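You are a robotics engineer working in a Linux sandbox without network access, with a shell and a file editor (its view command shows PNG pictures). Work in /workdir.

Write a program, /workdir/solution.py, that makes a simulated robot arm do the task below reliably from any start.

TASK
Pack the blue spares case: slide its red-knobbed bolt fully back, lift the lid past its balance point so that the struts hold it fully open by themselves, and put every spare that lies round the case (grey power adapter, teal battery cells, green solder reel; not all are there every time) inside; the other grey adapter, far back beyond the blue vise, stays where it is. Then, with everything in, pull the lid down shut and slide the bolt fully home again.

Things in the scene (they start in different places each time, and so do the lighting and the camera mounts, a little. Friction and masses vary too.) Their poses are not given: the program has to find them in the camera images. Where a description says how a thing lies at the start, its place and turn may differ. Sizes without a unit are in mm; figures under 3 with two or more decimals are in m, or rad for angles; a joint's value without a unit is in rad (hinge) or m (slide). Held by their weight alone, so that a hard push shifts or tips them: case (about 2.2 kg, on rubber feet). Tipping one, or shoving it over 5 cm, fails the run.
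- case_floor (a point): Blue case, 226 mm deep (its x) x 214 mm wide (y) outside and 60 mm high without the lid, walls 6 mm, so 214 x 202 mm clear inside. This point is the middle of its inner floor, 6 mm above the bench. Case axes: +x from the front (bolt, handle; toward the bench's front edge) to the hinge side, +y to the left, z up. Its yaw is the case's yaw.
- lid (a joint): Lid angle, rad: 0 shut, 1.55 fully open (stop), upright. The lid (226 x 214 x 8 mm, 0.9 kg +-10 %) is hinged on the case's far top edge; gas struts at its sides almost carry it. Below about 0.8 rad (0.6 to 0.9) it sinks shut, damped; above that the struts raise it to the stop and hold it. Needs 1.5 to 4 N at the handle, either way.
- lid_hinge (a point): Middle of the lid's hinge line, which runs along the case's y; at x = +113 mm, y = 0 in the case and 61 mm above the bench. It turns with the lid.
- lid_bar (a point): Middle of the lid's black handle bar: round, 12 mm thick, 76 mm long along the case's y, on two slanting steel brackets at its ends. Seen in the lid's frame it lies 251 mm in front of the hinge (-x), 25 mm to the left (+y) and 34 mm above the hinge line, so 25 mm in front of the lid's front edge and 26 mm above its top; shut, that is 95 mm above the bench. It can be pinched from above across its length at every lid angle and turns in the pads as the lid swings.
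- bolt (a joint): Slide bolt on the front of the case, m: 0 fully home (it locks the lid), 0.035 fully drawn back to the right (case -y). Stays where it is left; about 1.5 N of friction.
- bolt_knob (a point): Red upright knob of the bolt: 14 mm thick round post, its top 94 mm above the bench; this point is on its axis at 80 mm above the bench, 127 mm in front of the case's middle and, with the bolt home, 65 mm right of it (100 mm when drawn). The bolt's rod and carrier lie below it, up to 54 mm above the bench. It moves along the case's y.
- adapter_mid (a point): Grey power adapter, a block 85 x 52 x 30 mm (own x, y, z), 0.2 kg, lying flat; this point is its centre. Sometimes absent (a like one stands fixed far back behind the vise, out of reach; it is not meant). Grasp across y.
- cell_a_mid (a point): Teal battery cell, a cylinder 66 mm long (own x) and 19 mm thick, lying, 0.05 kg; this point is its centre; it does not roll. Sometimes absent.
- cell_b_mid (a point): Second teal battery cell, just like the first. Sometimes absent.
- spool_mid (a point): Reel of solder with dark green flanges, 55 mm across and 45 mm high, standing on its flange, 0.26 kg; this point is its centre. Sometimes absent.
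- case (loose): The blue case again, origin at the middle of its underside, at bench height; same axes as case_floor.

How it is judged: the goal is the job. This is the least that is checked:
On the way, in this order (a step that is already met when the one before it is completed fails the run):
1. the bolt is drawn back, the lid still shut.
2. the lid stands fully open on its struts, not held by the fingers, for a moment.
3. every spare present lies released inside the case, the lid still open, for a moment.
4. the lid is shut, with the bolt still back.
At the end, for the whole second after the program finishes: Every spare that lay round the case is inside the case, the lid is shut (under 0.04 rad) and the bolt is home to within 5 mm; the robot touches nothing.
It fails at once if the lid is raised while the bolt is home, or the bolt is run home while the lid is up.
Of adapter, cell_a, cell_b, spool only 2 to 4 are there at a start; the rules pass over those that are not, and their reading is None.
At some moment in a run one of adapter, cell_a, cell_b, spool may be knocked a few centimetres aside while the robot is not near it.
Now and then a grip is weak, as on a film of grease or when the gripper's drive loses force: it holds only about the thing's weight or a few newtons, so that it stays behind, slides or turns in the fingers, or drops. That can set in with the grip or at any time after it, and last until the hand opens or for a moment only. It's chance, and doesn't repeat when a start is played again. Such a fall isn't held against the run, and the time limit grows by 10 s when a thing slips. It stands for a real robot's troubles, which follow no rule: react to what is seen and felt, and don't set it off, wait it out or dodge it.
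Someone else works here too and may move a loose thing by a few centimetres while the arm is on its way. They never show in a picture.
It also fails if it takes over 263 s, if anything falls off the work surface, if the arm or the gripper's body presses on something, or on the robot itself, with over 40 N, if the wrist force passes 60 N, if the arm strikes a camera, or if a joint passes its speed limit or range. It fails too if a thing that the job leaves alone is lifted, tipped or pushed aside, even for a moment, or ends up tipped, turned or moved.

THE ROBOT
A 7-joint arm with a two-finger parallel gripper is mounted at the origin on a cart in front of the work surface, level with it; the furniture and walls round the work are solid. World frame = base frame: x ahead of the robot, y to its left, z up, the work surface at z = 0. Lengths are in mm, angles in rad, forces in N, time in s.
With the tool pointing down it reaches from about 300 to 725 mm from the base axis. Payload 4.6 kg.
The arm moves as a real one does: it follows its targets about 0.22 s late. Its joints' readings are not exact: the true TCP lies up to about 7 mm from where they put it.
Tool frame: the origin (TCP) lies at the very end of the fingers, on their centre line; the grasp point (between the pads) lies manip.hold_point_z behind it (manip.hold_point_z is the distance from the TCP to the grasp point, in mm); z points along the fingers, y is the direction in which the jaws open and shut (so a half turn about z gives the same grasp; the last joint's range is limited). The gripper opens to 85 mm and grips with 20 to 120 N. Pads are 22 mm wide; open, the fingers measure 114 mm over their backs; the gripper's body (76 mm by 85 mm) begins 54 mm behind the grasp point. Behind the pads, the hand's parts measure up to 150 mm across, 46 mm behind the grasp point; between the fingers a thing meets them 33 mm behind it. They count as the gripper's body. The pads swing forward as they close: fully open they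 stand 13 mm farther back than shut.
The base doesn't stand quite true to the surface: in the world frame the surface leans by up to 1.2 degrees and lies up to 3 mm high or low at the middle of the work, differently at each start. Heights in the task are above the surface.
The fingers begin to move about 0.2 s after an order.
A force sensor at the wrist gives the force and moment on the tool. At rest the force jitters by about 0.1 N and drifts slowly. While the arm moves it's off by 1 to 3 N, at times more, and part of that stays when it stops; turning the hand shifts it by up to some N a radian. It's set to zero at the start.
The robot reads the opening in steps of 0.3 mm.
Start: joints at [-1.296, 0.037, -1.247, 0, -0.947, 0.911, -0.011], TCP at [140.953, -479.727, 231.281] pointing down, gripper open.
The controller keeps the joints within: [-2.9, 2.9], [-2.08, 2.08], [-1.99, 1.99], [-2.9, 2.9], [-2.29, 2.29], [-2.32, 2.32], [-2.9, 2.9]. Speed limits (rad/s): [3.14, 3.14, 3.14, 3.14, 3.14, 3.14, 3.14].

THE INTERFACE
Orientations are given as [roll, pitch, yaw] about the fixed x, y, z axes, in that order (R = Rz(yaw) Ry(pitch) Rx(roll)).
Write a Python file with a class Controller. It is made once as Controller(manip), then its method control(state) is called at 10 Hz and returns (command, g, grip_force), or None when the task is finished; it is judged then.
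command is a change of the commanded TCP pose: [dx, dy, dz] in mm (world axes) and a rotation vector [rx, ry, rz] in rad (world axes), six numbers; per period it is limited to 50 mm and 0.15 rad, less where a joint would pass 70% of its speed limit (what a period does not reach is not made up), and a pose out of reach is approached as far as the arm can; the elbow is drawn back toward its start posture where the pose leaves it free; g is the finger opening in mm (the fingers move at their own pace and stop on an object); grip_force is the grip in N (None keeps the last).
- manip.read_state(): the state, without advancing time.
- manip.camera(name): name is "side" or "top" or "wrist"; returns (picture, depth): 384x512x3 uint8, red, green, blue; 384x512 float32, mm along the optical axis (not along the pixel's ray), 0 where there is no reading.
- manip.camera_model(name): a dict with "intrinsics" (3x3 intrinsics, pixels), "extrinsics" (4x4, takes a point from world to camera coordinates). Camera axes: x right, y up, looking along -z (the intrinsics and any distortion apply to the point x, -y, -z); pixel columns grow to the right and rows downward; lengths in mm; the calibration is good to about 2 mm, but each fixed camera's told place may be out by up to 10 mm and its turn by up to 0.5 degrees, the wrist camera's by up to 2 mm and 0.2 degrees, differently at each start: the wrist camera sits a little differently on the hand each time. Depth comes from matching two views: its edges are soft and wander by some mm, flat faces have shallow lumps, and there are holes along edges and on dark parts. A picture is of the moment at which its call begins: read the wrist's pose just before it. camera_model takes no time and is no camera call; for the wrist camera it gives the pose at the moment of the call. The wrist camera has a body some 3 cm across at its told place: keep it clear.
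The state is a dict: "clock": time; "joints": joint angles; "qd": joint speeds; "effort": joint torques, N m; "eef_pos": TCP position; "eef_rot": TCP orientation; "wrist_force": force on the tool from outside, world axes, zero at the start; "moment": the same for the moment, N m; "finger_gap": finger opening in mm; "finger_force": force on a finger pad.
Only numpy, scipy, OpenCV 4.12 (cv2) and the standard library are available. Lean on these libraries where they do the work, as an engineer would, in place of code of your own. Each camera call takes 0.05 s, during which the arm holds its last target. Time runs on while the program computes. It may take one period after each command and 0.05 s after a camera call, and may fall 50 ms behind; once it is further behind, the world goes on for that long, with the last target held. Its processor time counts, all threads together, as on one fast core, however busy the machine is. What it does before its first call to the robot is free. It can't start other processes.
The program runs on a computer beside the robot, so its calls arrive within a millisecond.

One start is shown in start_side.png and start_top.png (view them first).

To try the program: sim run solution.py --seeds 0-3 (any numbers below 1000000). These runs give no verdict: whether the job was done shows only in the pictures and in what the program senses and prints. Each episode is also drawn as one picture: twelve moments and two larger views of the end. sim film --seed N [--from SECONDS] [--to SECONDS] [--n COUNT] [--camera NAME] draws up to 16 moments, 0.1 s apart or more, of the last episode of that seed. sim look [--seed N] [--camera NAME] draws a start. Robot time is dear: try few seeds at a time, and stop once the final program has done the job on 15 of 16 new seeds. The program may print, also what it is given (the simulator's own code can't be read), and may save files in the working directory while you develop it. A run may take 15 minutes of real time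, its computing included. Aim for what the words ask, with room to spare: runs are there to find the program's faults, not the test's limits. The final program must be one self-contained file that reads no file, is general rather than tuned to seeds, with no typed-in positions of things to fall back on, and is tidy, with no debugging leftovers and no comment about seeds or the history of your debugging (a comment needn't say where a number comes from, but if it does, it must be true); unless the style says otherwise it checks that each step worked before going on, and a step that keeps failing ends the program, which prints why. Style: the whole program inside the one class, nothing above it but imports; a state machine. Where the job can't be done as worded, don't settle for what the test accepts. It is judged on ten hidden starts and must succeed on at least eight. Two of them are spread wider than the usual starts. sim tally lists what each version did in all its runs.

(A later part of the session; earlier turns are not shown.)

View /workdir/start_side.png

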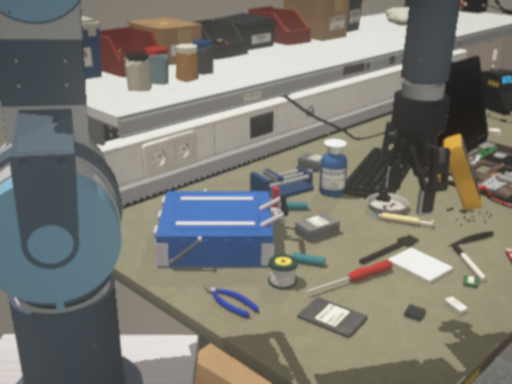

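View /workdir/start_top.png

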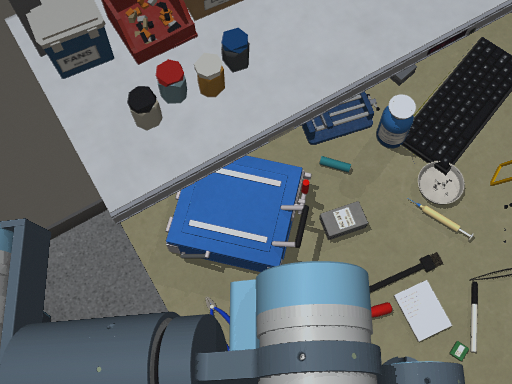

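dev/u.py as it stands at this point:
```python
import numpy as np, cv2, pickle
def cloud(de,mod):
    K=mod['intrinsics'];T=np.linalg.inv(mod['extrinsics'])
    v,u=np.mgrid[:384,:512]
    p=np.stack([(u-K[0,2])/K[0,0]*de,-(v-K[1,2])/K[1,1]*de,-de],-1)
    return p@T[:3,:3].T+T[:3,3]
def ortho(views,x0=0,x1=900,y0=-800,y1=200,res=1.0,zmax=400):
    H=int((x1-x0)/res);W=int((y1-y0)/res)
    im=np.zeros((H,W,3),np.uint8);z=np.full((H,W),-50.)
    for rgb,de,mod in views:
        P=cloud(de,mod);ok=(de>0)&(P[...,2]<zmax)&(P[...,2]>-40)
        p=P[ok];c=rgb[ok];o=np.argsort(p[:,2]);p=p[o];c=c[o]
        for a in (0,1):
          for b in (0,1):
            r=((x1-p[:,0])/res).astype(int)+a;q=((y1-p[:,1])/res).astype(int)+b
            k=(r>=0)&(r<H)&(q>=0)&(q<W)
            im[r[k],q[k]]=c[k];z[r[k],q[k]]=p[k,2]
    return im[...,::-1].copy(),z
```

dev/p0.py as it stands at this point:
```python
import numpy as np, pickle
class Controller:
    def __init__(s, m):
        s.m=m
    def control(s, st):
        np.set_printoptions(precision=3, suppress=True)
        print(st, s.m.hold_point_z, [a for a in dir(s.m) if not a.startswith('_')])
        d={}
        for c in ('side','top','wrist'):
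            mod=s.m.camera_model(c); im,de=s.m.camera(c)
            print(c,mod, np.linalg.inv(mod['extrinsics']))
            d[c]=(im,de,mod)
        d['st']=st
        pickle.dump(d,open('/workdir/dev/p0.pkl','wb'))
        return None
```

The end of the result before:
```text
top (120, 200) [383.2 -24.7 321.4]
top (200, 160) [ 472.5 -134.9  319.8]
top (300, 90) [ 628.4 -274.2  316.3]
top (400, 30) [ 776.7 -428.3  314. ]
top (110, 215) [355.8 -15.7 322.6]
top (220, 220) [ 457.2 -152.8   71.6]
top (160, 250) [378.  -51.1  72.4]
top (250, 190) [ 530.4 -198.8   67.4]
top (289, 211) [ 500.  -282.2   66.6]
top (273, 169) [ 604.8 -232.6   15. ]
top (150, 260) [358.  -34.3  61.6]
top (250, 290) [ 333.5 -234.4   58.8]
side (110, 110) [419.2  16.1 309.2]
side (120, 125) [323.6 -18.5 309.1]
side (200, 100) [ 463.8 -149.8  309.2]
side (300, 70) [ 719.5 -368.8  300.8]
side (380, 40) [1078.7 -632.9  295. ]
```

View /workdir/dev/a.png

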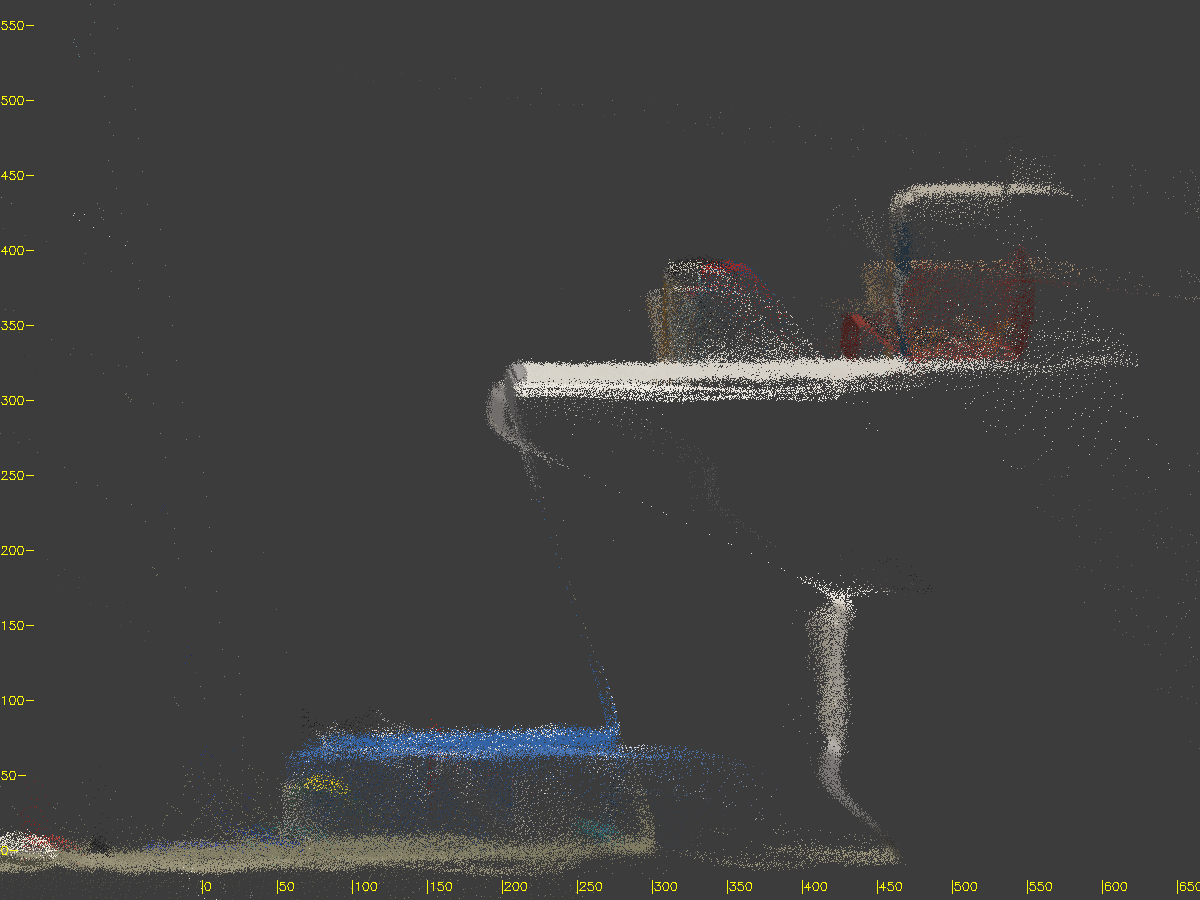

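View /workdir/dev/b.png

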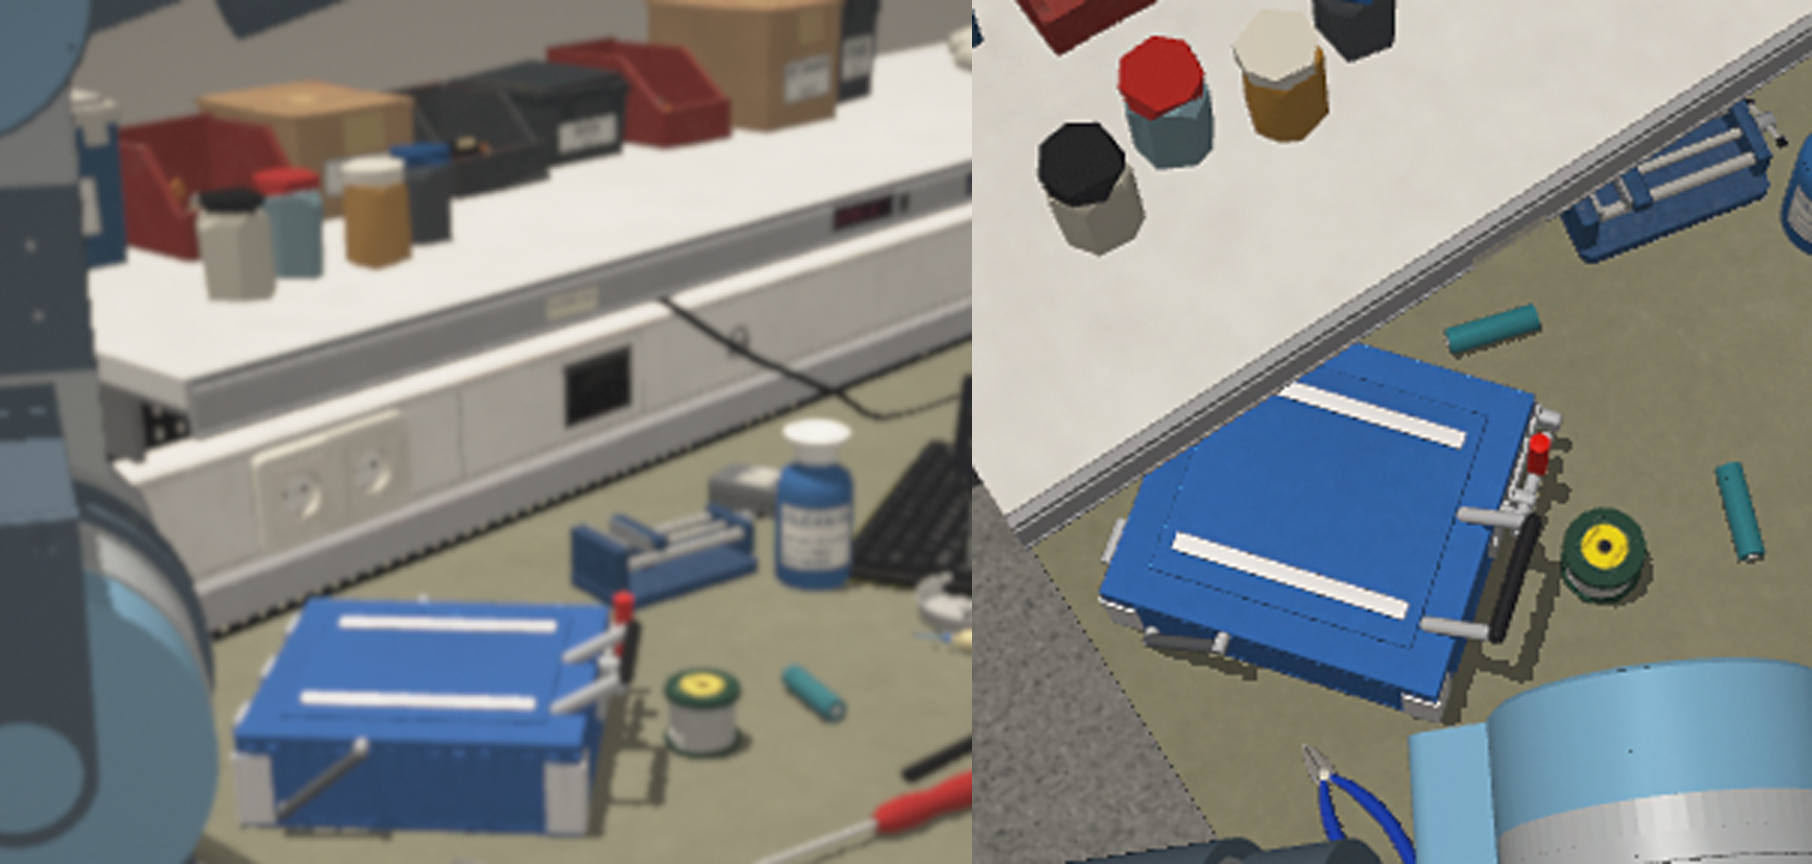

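```bash
cd /workdir; cat > dev/base.py <<'E'
import numpy as np, pickle
from scipy.spatial.transform import Rotation as Ro
def down(yaw,tilt=0,tdir=0):
    """tool down with tool x at yaw; fingers then lean by tilt toward azimuth tdir"""
    R=Ro.from_euler('xyz',[np.pi,0,yaw])
    return Ro.from_rotvec(tilt*np.array([np.sin(tdir),-np.cos(tdir),0]))*R
class Base:
    def __init__(s,m):
        s.m=m;s.g=85;s.f=40;s.gen=None;s.log=[];s.pics=[]
    def control(s,st):
        s.st=st;s.log.append(st)
        if s.gen is None:
            s.p=st['eef_pos'].copy();s.R=Ro.from_euler('xyz',st['eef_rot']);s.gen=s.run()
        try: c=next(s.gen)
        except StopIteration:
            pickle.dump((s.log,s.pics),open(s.out,'wb'));return None
        if c is None:c=np.zeros(6)
        s.p=s.p+c[:3];s.R=Ro.from_rotvec(c[3:])*s.R
        return c,s.g,s.f
    def wait(s,n):
        for _ in range(n): yield
    def go(s,p,R=None,v=15,w=.07,fmax=12):
        p=np.array(p,float);R=s.R if R is None else R
        d=p-s.p;r=(R*s.R.inv()).as_rotvec();n=int(max(np.linalg.norm(d)/v,np.linalg.norm(r)/w))+1
        f0=s.st['wrist_force']
        for i in range(n):
            if np.linalg.norm(s.st['wrist_force']-f0)>fmax:
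                print('contact',s.st['eef_pos'],s.st['wrist_force']-f0); 
                yield -3*np.r_[d,r]/n
                return False
            yield np.r_[d,r]/n
        return True
    def snap(s,cams=('wrist',)):
        yield from s.wait(7)
        for c in cams:
            st=s.m.read_state();mod=s.m.camera_model(c);im,de=s.m.camera(c);s.pics.append((im,de,mod,st,c))
            yield
        print('snap',s.st['clock'],s.st['eef_pos'],s.st['eef_pos']-s.p,s.st['joints'],s.st['wrist_force'])
np.set_printoptions(precision=2,suppress=True,linewidth=200)
E
cat dev/base.py > dev/p1.py; cat >> dev/p1.py <<'E'
class Controller(Base):
    out='/workdir/dev/p1.pkl'
    def run(s):
        yield from s.go([300,-400,260],down(-1.0))
        yield from s.snap()
        yield from s.go([400,-350,220],down(-1.6,.35,1.2))
        yield from s.snap(('wrist','side','top'))
        yield from s.go([380,-300,180],down(-2.2,.7,.8))
        yield from s.snap(('wrist','side'))
        yield from s.go([350,-320,380],down(-1.6))
        s.g=0
        yield from s.go([420,-100,370],down(-1.6))
        yield from s.snap(('wrist','side'))
        ok=yield from s.go([420,-100,295],v=1.5,fmax=5)
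        print(ok)
        yield from s.snap(('wrist','side'))
        yield from s.go([420,-100,370])
        yield from s.go([350,-320,380],down(-.5,.4,-2))
        yield from s.snap()
E
sim run dev/p1.py --seeds 0
```

```text
seed 0: ran (20.75 s)
  peaks (forces smoothed over 0.04 s; joint_speed as a share of its limit): {'wrist_N': 0.87, 'joint_speed': 0.27}
  printed:
    snap 2.15 [ 299.95 -400.23  260.25] [-0.05 -0.23  0.25] [-0.94  0.05 -1.18 -0.   -0.95  0.97  0.06] [-1.35  0.22 -0.36]
    snap 4.3 [ 400.02 -350.22  220.28] [ 0.02 -0.22  0.28] [-0.99  0.32 -1.02  0.31 -0.86  1.12  0.71] [ 1.14 -0.5   1.62]
    snap 6.3 [ 380.   -300.08  180.28] [ 0.   -0.08  0.28] [-1.29  0.14 -1.45  0.63 -0.97  0.9   1.01] [ 2.71 -2.97  2.89]
    snap 10.3 [ 420.14 -100.41  370.25] [ 0.14 -0.41  0.25] [-0.25 -0.07 -1.04 -0.   -1.04  1.14  1.35] [ 1.31 -0.75  0.22]
    True
    snap 16.3 [ 420.03 -100.18  295.26] [ 0.03 -0.18  0.26] [-0.25 -0.14 -1.26 -0.   -1.06  0.96  1.35] [ 1.52 -0.55 -0.14]
    snap 19.45 [ 350.41 -320.23  380.36] [ 0.41 -0.23  0.36] [-0.33 -0.04 -1.1  -0.46 -0.98  1.1  -0.06] [-3.76 -0.79 -0.77]
seed 0 drawn, picture: /workdir/pics/film_2_0.png
1 run
```

View /workdir/pics/film_2_0.png

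```bash
cd /workdir; python3 - <<'E'
import sys;sys.path.insert(0,'dev')
from u import *
log,pics=pickle.load(open('dev/p1.pkl','rb'))
ims=[p[0][...,::-1] for p in pics]
while len(ims)%3: ims.append(ims[0]*0)
cv2.imwrite('dev/a.png',np.vstack([np.hstack(ims[i:i+3]) for i in range(0,len(ims),3)]))
E
```

View /workdir/dev/a.png

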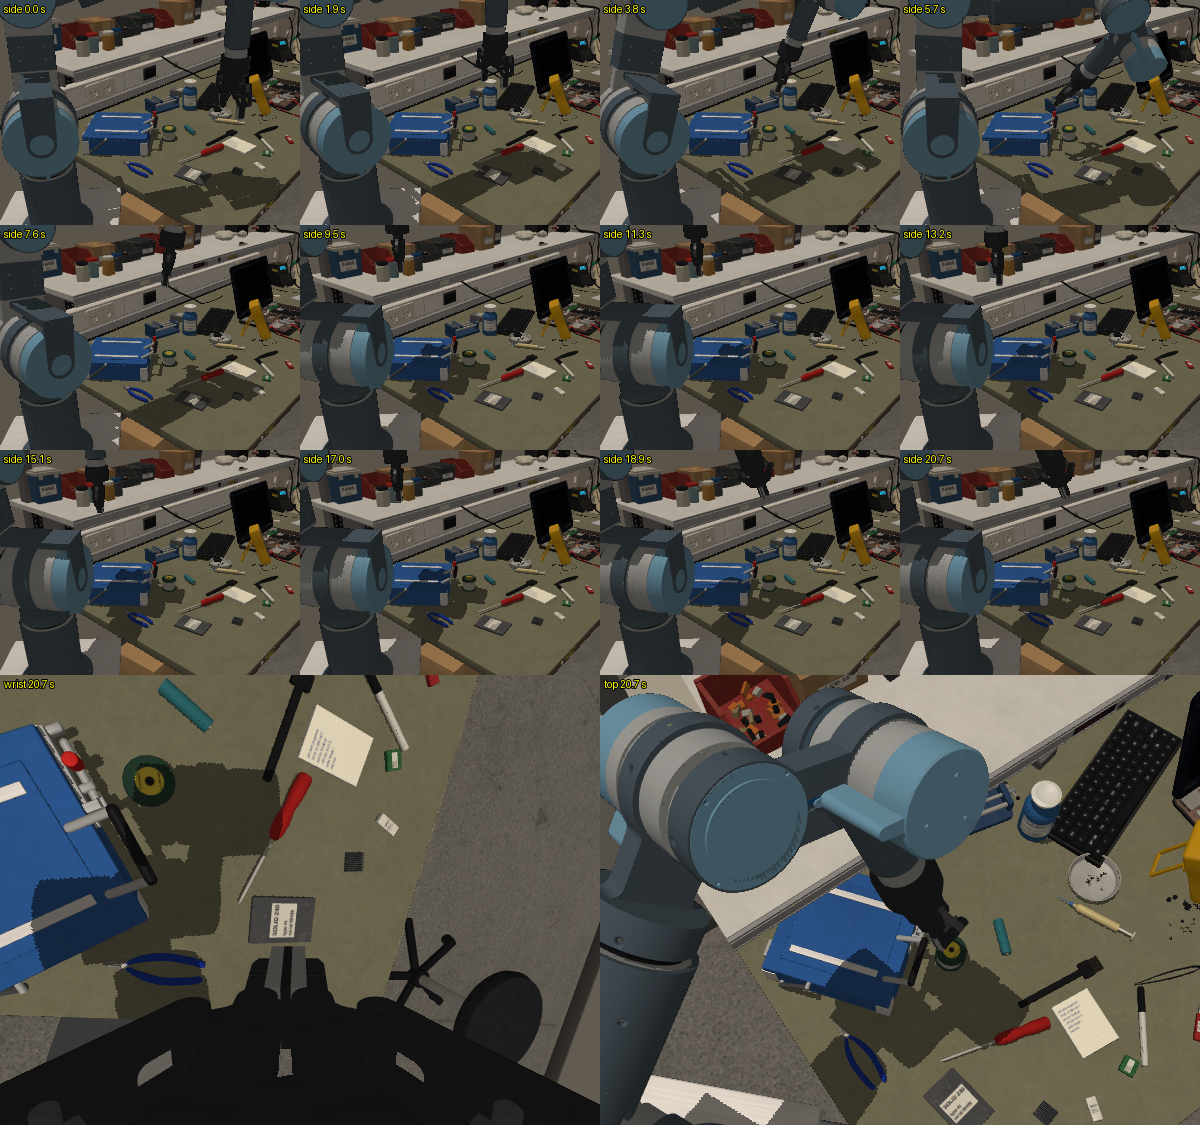

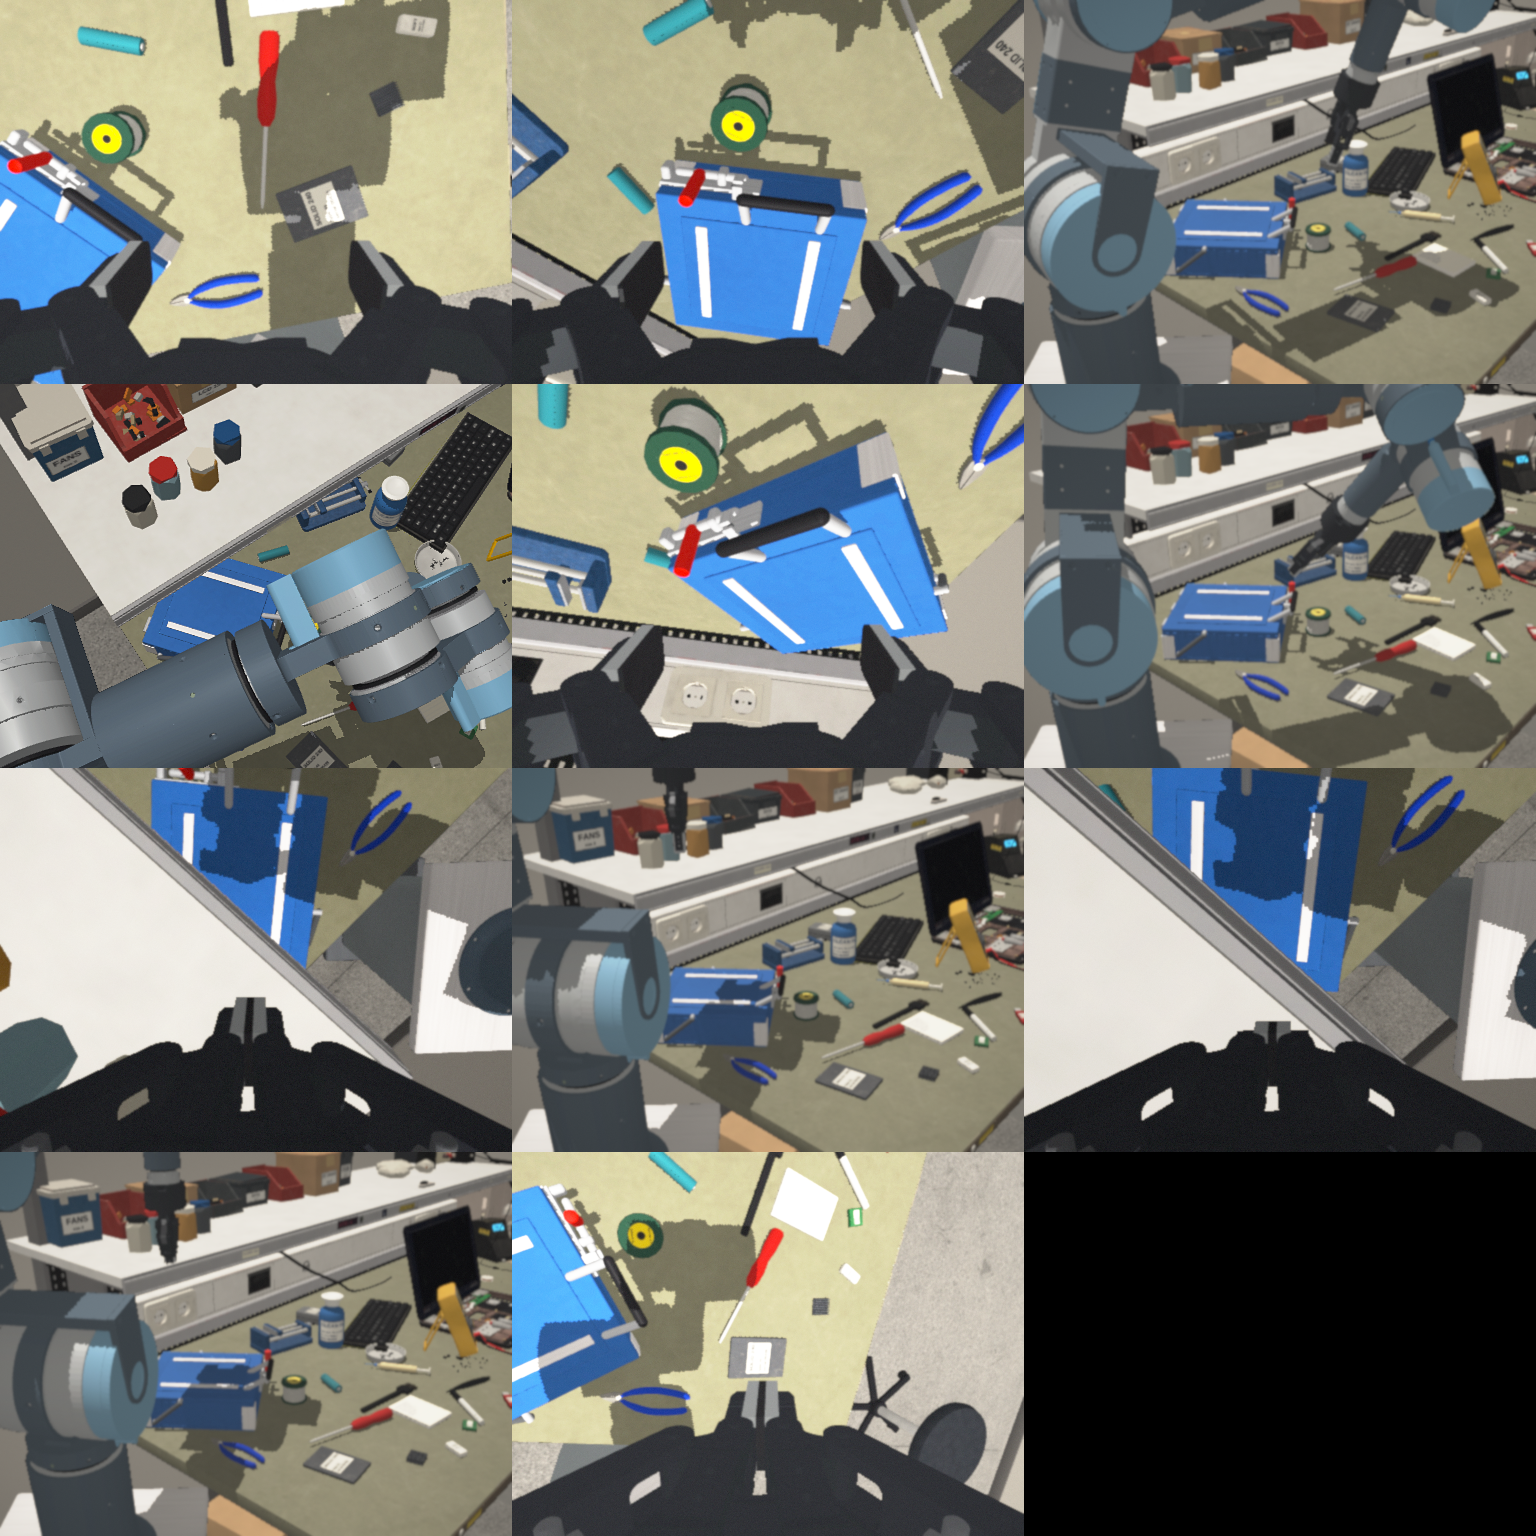

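```bash
cd /workdir; for s in $(seq 1 20); do sim look --seed $s --camera top; done | awk '{print $2}' > dev/l.txt; python3 - <<'E'
import cv2,numpy as np
fs=open('dev/l.txt').read().split()
ims=[cv2.imread(f) for f in fs];print(ims[0].shape)
ims=[cv2.resize(i[90:340,120:440],None,fx=1.25,fy=1.25) for i in ims]
for k,i in enumerate(ims): cv2.putText(i,str(k+1),(5,20),0,.7,(0,0,255),2)
cv2.imwrite('dev/a.png',np.vstack([np.hstack(ims[i:i+4]) for i in range(0,20,4)]))
E
```

View /workdir/dev/a.png

```bash
cd /workdir; cat > dev/fit.py <<'E'
import pickle,numpy as np
from scipy.spatial.transform import Rotation as Ro
from scipy.optimize import least_squares
np.set_printoptions(precision=2,suppress=True,linewidth=200)
log,pics=pickle.load(open('dev/p1.pkl','rb'))
Q=np.array([s['joints'] for s in log]);P=np.array([s['eef_pos'] for s in log]);R=Ro.from_euler('xyz',[s['eef_rot'] for s in log])
import itertools
# zero pose: arm straight up
best=[]
for sg in itertools.product((1,-1),repeat=5):
  ax=[np.array([0,0,1.]),np.array([0,1.,0]),np.array([0,sg[0],0.]),np.array([0,0,sg[1]*1.]),np.array([0,sg[2],0.]),np.array([0,sg[3],0.]),np.array([0,0,sg[4]*1.])]
  Rs=[Ro.identity(len(Q))]
  for i in range(7): Rs.append(Rs[-1]*Ro.from_rotvec(Q[:,i:i+1]*ax[i]))
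  E=Rs[-1].inv()*R;best.append(((E*E.mean().inv()).magnitude().max(),sg,E.mean().as_rotvec(),Rs))
best.sort(key=lambda x:x[0]);print([b[:3] for b in best[:2]])
Rs=best[0][3]
A=np.concatenate([r.as_matrix()[:,:,2:3] for r in [Rs[1],Rs[2],Rs[3],Rs[5],Rs[6]]],2).reshape(-1,5)
x,res,_,_=np.linalg.lstsq(A,P.ravel(),rcond=None);print(x,np.abs(A@x-P.ravel()).max())
A=np.concatenate([r.as_matrix() for r in Rs[1:]],2).reshape(-1,21)
x,res,_,_=np.linalg.lstsq(A,P.ravel(),rcond=1e-5);print(x.reshape(-1,3),np.abs(A@x-P.ravel()).max())
for p in pics:
  if p[4]=='wrist':
    T=np.linalg.inv(p[2]['extrinsics']);r=Ro.from_euler('xyz',p[3]['eef_rot']);print(r.inv().apply(T[:3,3]-p[3]['eef_pos']),(r.inv().as_matrix()@T[:3,:3]).ravel())
for s in log[:60:2]: print(round(s['clock'],2),s['eef_pos'],s['wrist_force'],s['moment'])
E
python3 dev/fit.py
```

```text
(384, 512, 3)
```

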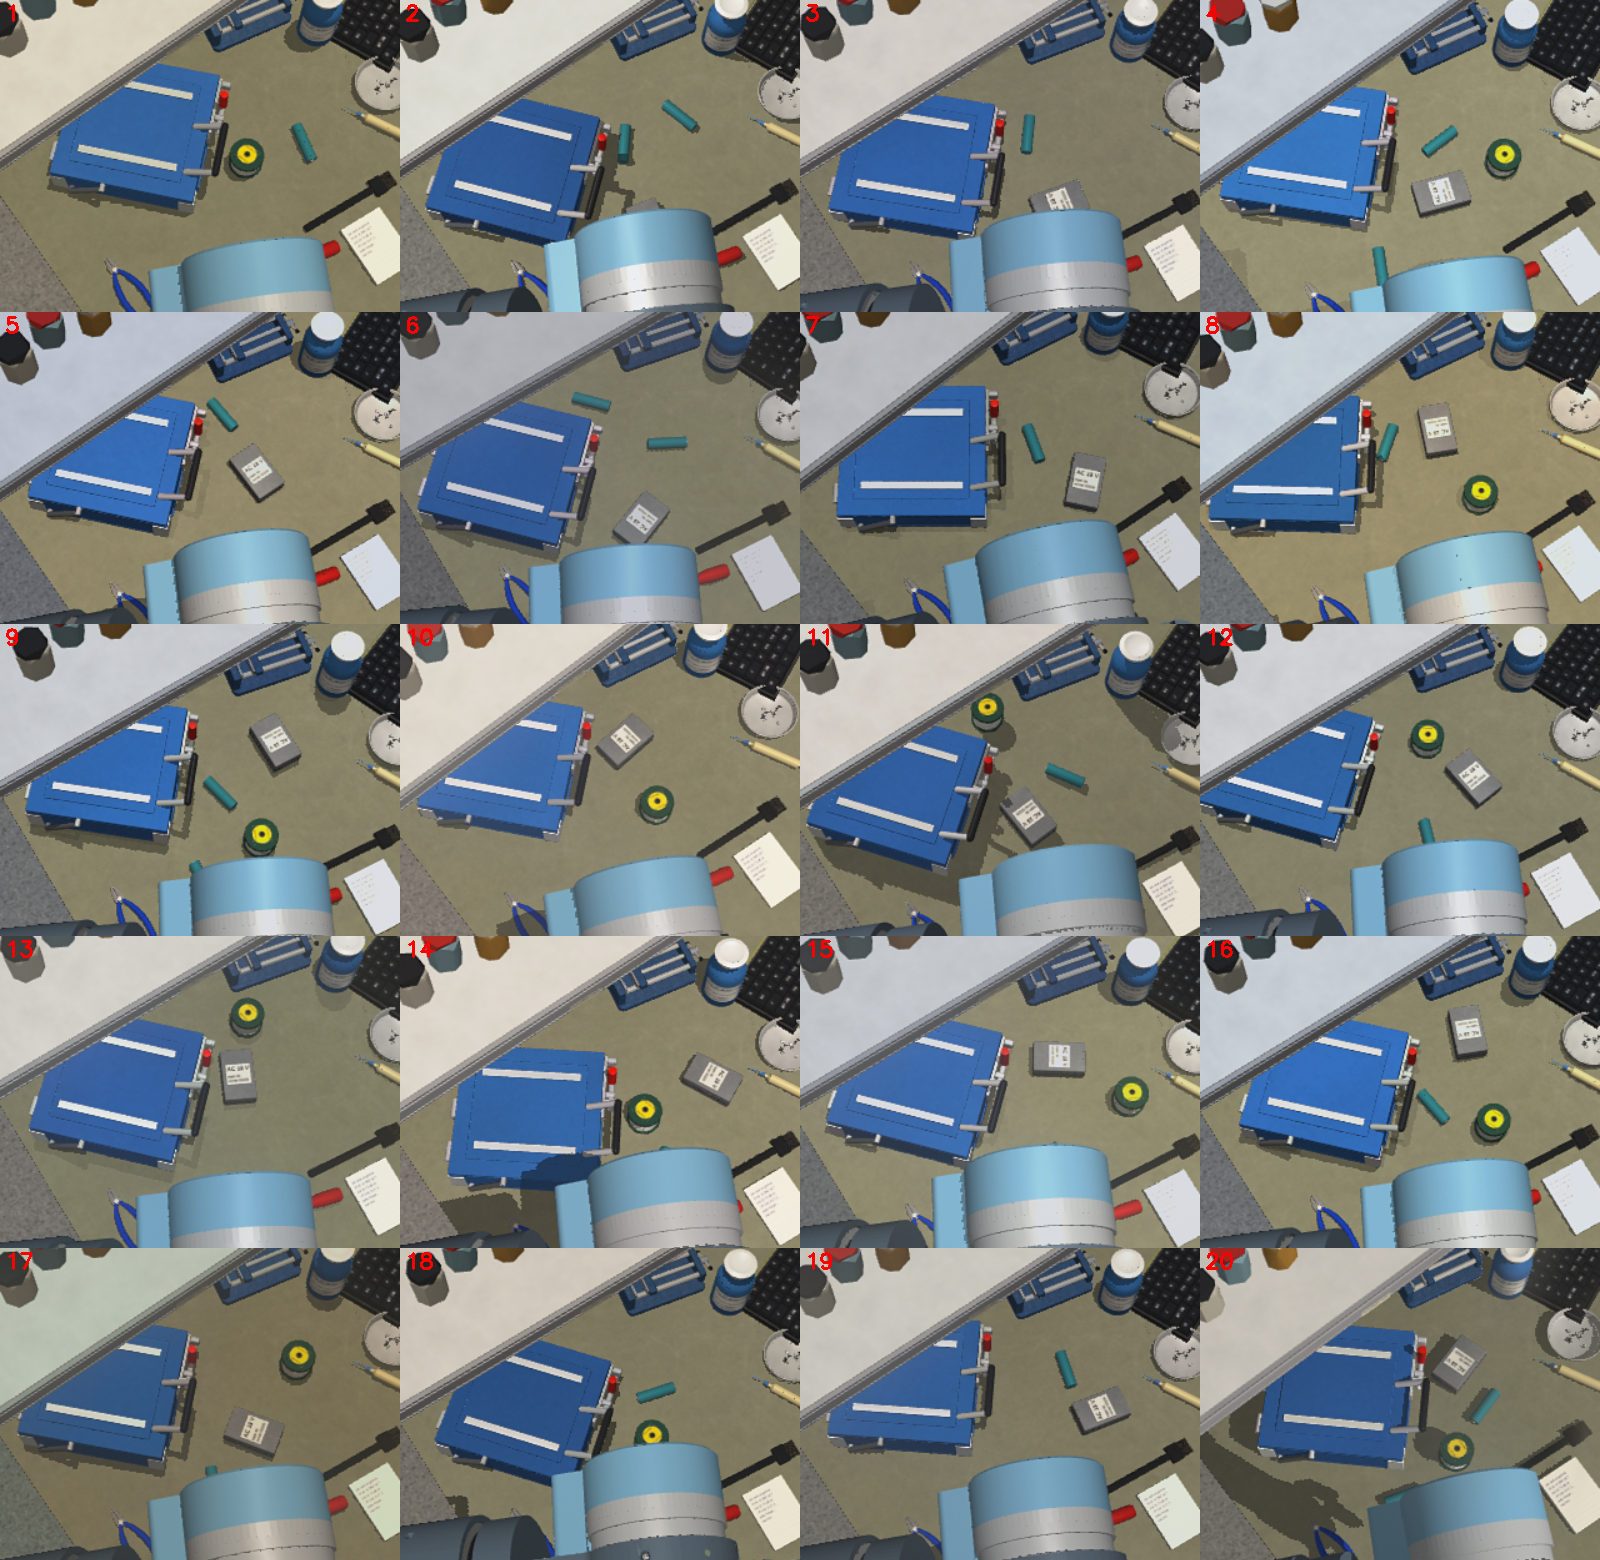

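```text
[(np.float64(1.2257043503846904e-15), (-1, 1, -1, 1, 1), array([-0.  , -0.  , -3.14])), (np.float64(0.4687200475405067), (1, -1, 1, -1, 1), array([ 0.04, -0.18,  3.11]))]
[297.13 281.24 406.31 129.3  383.83] 8.897251433005295
[[ -0.     4.28 295.29]
 [  0.     4.28 277.35]
 [ -0.     4.28 197.93]
 [  0.    -2.4  197.93]
 [ -0.    -2.4  139.3 ]
 [ -0.    -2.4  183.89]
 [ -0.    -0.   183.89]] 1.1937117960769683e-12
[  67.41    5.19 -142.73] [ 0.    0.96  0.26  1.   -0.   -0.   -0.    0.26 -0.96]
[  67.41    5.18 -142.73] [ 0.    0.96  0.26  1.   -0.   -0.   -0.    0.26 -0.96]
[  67.41    5.18 -142.73] [ 0.    0.96  0.26  1.   -0.   -0.   -0.    0.26 -0.96]
[  67.41    5.18 -142.73] [ 0.    0.96  0.26  1.   -0.   -0.   -0.    0.26 -0.96]
[  67.41    5.19 -142.73] [ 0.    0.96  0.26  1.   -0.   -0.   -0.    0.26 -0.96]
[  67.41    5.18 -142.73] [ 0.    0.96  0.26  1.   -0.   -0.   -0.    0.26 -0.96]
0.0 [ 140.93 -479.53  231.02] [0. 0. 0.] [-0. -0. -0.]
0.2 [ 145.57 -478.22  231.96] [-1.15  0.24 -0.14] [-0.02  0.06 -0.  ]
0.4 [ 165.2  -468.3   235.76] [-1.    0.07  0.47] [-0.01  0.   -0.  ]
0.6 [ 188.78 -455.84  239.38] [-1.12 -0.09 -0.1 ] [ 0.01  0.02 -0.01]
0.8 [ 213.16 -443.88  244.19] [-1.21  0.3  -0.27] [0.   0.02 0.  ]
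1.0 [ 237.54 -431.63  249.19] [-0.71  0.2  -0.56] [ 0.02  0.03 -0.01]
1.2 [ 261.85 -419.2   253.36] [-0.48  0.76 -0.39] [-0.    0.04  0.  ]
1.4 [ 286.14 -407.33  257.73] [-0.74  1.22 -0.41] [ 0.03  0.01 -0.  ]
1.6 [ 297.61 -401.41  259.77] [-1.26  0.64 -0.13] [0.01 0.03 0.01]
1.8 [ 299.56 -400.39  260.16] [-1.32  0.18 -0.19] [-0.    0.02  0.01]
2.0 [ 299.9  -400.24  260.24] [-1.34 -0.07  0.04] [0.01 0.05 0.  ]
2.25 [ 300.01 -400.25  260.22] [-1.62  0.32  0.03] [0.02 0.07 0.02]
2.45 [ 310.64 -394.99  256.05] [-1.35  0.76 -0.08] [-0.01  0.03  0.01]
2.65 [ 329.19 -385.64  248.44] [-0.24  0.07  0.59] [-0.06  0.01 -0.  ]
2.85 [ 348.96 -375.69  240.39] [ 0.12 -0.65  1.21] [-0.12  0.01 -0.01]
3.05 [ 368.89 -365.65  232.3 ] [ 0.32 -0.85  1.89] [-0.16  0.   -0.  ]
3.25 [ 388.74 -355.62  224.3 ] [ 1.3  -0.69  1.51] [-0.2   0.   -0.03]
3.45 [ 398.16 -350.83  220.74] [ 1.11 -0.49  1.58] [-0.21  0.03 -0.03]
3.65 [ 399.57 -350.43  220.38] [ 1.06 -0.46  1.44] [-0.23  0.03 -0.01]
3.85 [ 399.88 -350.29  220.31] [ 1.1  -0.51  1.47] [-0.22  0.02 -0.01]
4.15 [ 399.99 -350.23  220.28] [ 0.89 -0.31  1.6 ] [-0.21  0.04 -0.02]
4.4 [ 399.94 -350.32  220.31] [ 1.33 -0.55  2.02] [-0.24 -0.01 -0.02]
4.6 [ 397.92 -344.95  215.8 ] [ 2.09 -0.4   1.8 ] [-0.24  0.02 -0.02]
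4.8 [ 394.14 -335.6   208.35] [ 1.76 -1.44  1.61] [-0.29  0.05 -0.04]
5.0 [ 390.14 -325.76  200.52] [ 2.73 -2.02  2.5 ] [-0.32  0.06 -0.05]
5.2 [ 386.14 -315.81  192.62] [ 2.54 -2.9   1.89] [-0.35  0.12 -0.05]
5.4 [ 382.28 -305.88  184.87] [ 1.85 -1.94  1.63] [-0.37  0.17 -0.08]
5.6 [ 380.5  -301.34  181.25] [ 2.45 -2.99  2.8 ] [-0.37  0.17 -0.08]
5.8 [ 380.09 -300.51  180.43] [ 2.84 -2.85  2.79] [-0.37  0.17 -0.07]
6.0 [ 380.07 -300.25  180.31] [ 3.1  -2.89  3.06] [-0.36  0.16 -0.08]
```

```bash
cd /workdir; python3 - <<'E'
import sys;sys.path.insert(0,'dev')
from u import *
from scipy.spatial.transform import Rotation as Ro
log,pics=pickle.load(open('dev/p1.pkl','rb'))
o=[]
for i in (1,4):
    im,de,mod=pics[i][:3]
    z=cloud(de,mod)[...,2]
    zz=cv2.applyColorMap(np.clip((z+10)*255/120,0,255).astype(np.uint8),cv2.COLORMAP_TURBO);zz[de==0]=0
    a,_=ortho([pics[i][:3]],x0=250,x1=700,y0=-480,y1=60,res=.75,zmax=120)
    o.append(np.hstack([cv2.resize(im[...,::-1],(800,600)),cv2.resize(zz,(800,600),interpolation=0),a]))
cv2.imwrite('dev/a.png',np.vstack(o))
# arm points in J6 frame
d=pickle.load(open('dev/p0.pkl','rb'))
allp=[(*d['side'],d['st'],'side'),(*d['top'],d['st'],'top')]+[p for p in pics if p[4]!='wrist']
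def fr(q):
    ax=np.array([[0,0,1],[0,1,0],[0,-1,0],[0,0,1],[0,-1,0],[0,1,0],[0,0,1.]]);R=Ro.identity()
    for i in range(6):R=R*Ro.from_rotvec(ax[i]*q[i])
    return R
im=np.zeros((900,1600,3),np.uint8)+255
for rgb,de,mod,st,c in allp:
    P=cloud(de,mod);ok=(de>0)&(cv2.morphologyEx(de,cv2.MORPH_GRADIENT,np.ones((3,3)))<25)&(P[...,2]>st['eef_pos'][2]-10)
    p=fr(st['joints']).inv().apply(P[ok]-st['eef_pos']);col=rgb[ok][:,::-1]
    k=(np.abs(p[:,:2]).max(1)<250)&(p[:,2]<10)&(p[:,2]>-580)&(col.max(1)<190);p=p[k];col=col[k]
    for j in (0,1): im[(880+p[:,2]*1.5).astype(int),(400+800*j+p[:,j]*1.5).astype(int)]=col
for z in range(0,600,50): cv2.putText(im,str(z)+'-',(0,int(880-z*1.5)+4),0,.4,(0,0,255))
for j in (0,1):
  for z in range(-250,250,50): cv2.putText(im,'|'+str(z),(int(400+800*j+z*1.5),895),0,.4,(0,0,255))
cv2.imwrite('dev/b.png',im)
E
```

View /workdir/dev/a.png

View /workdir/dev/b.png

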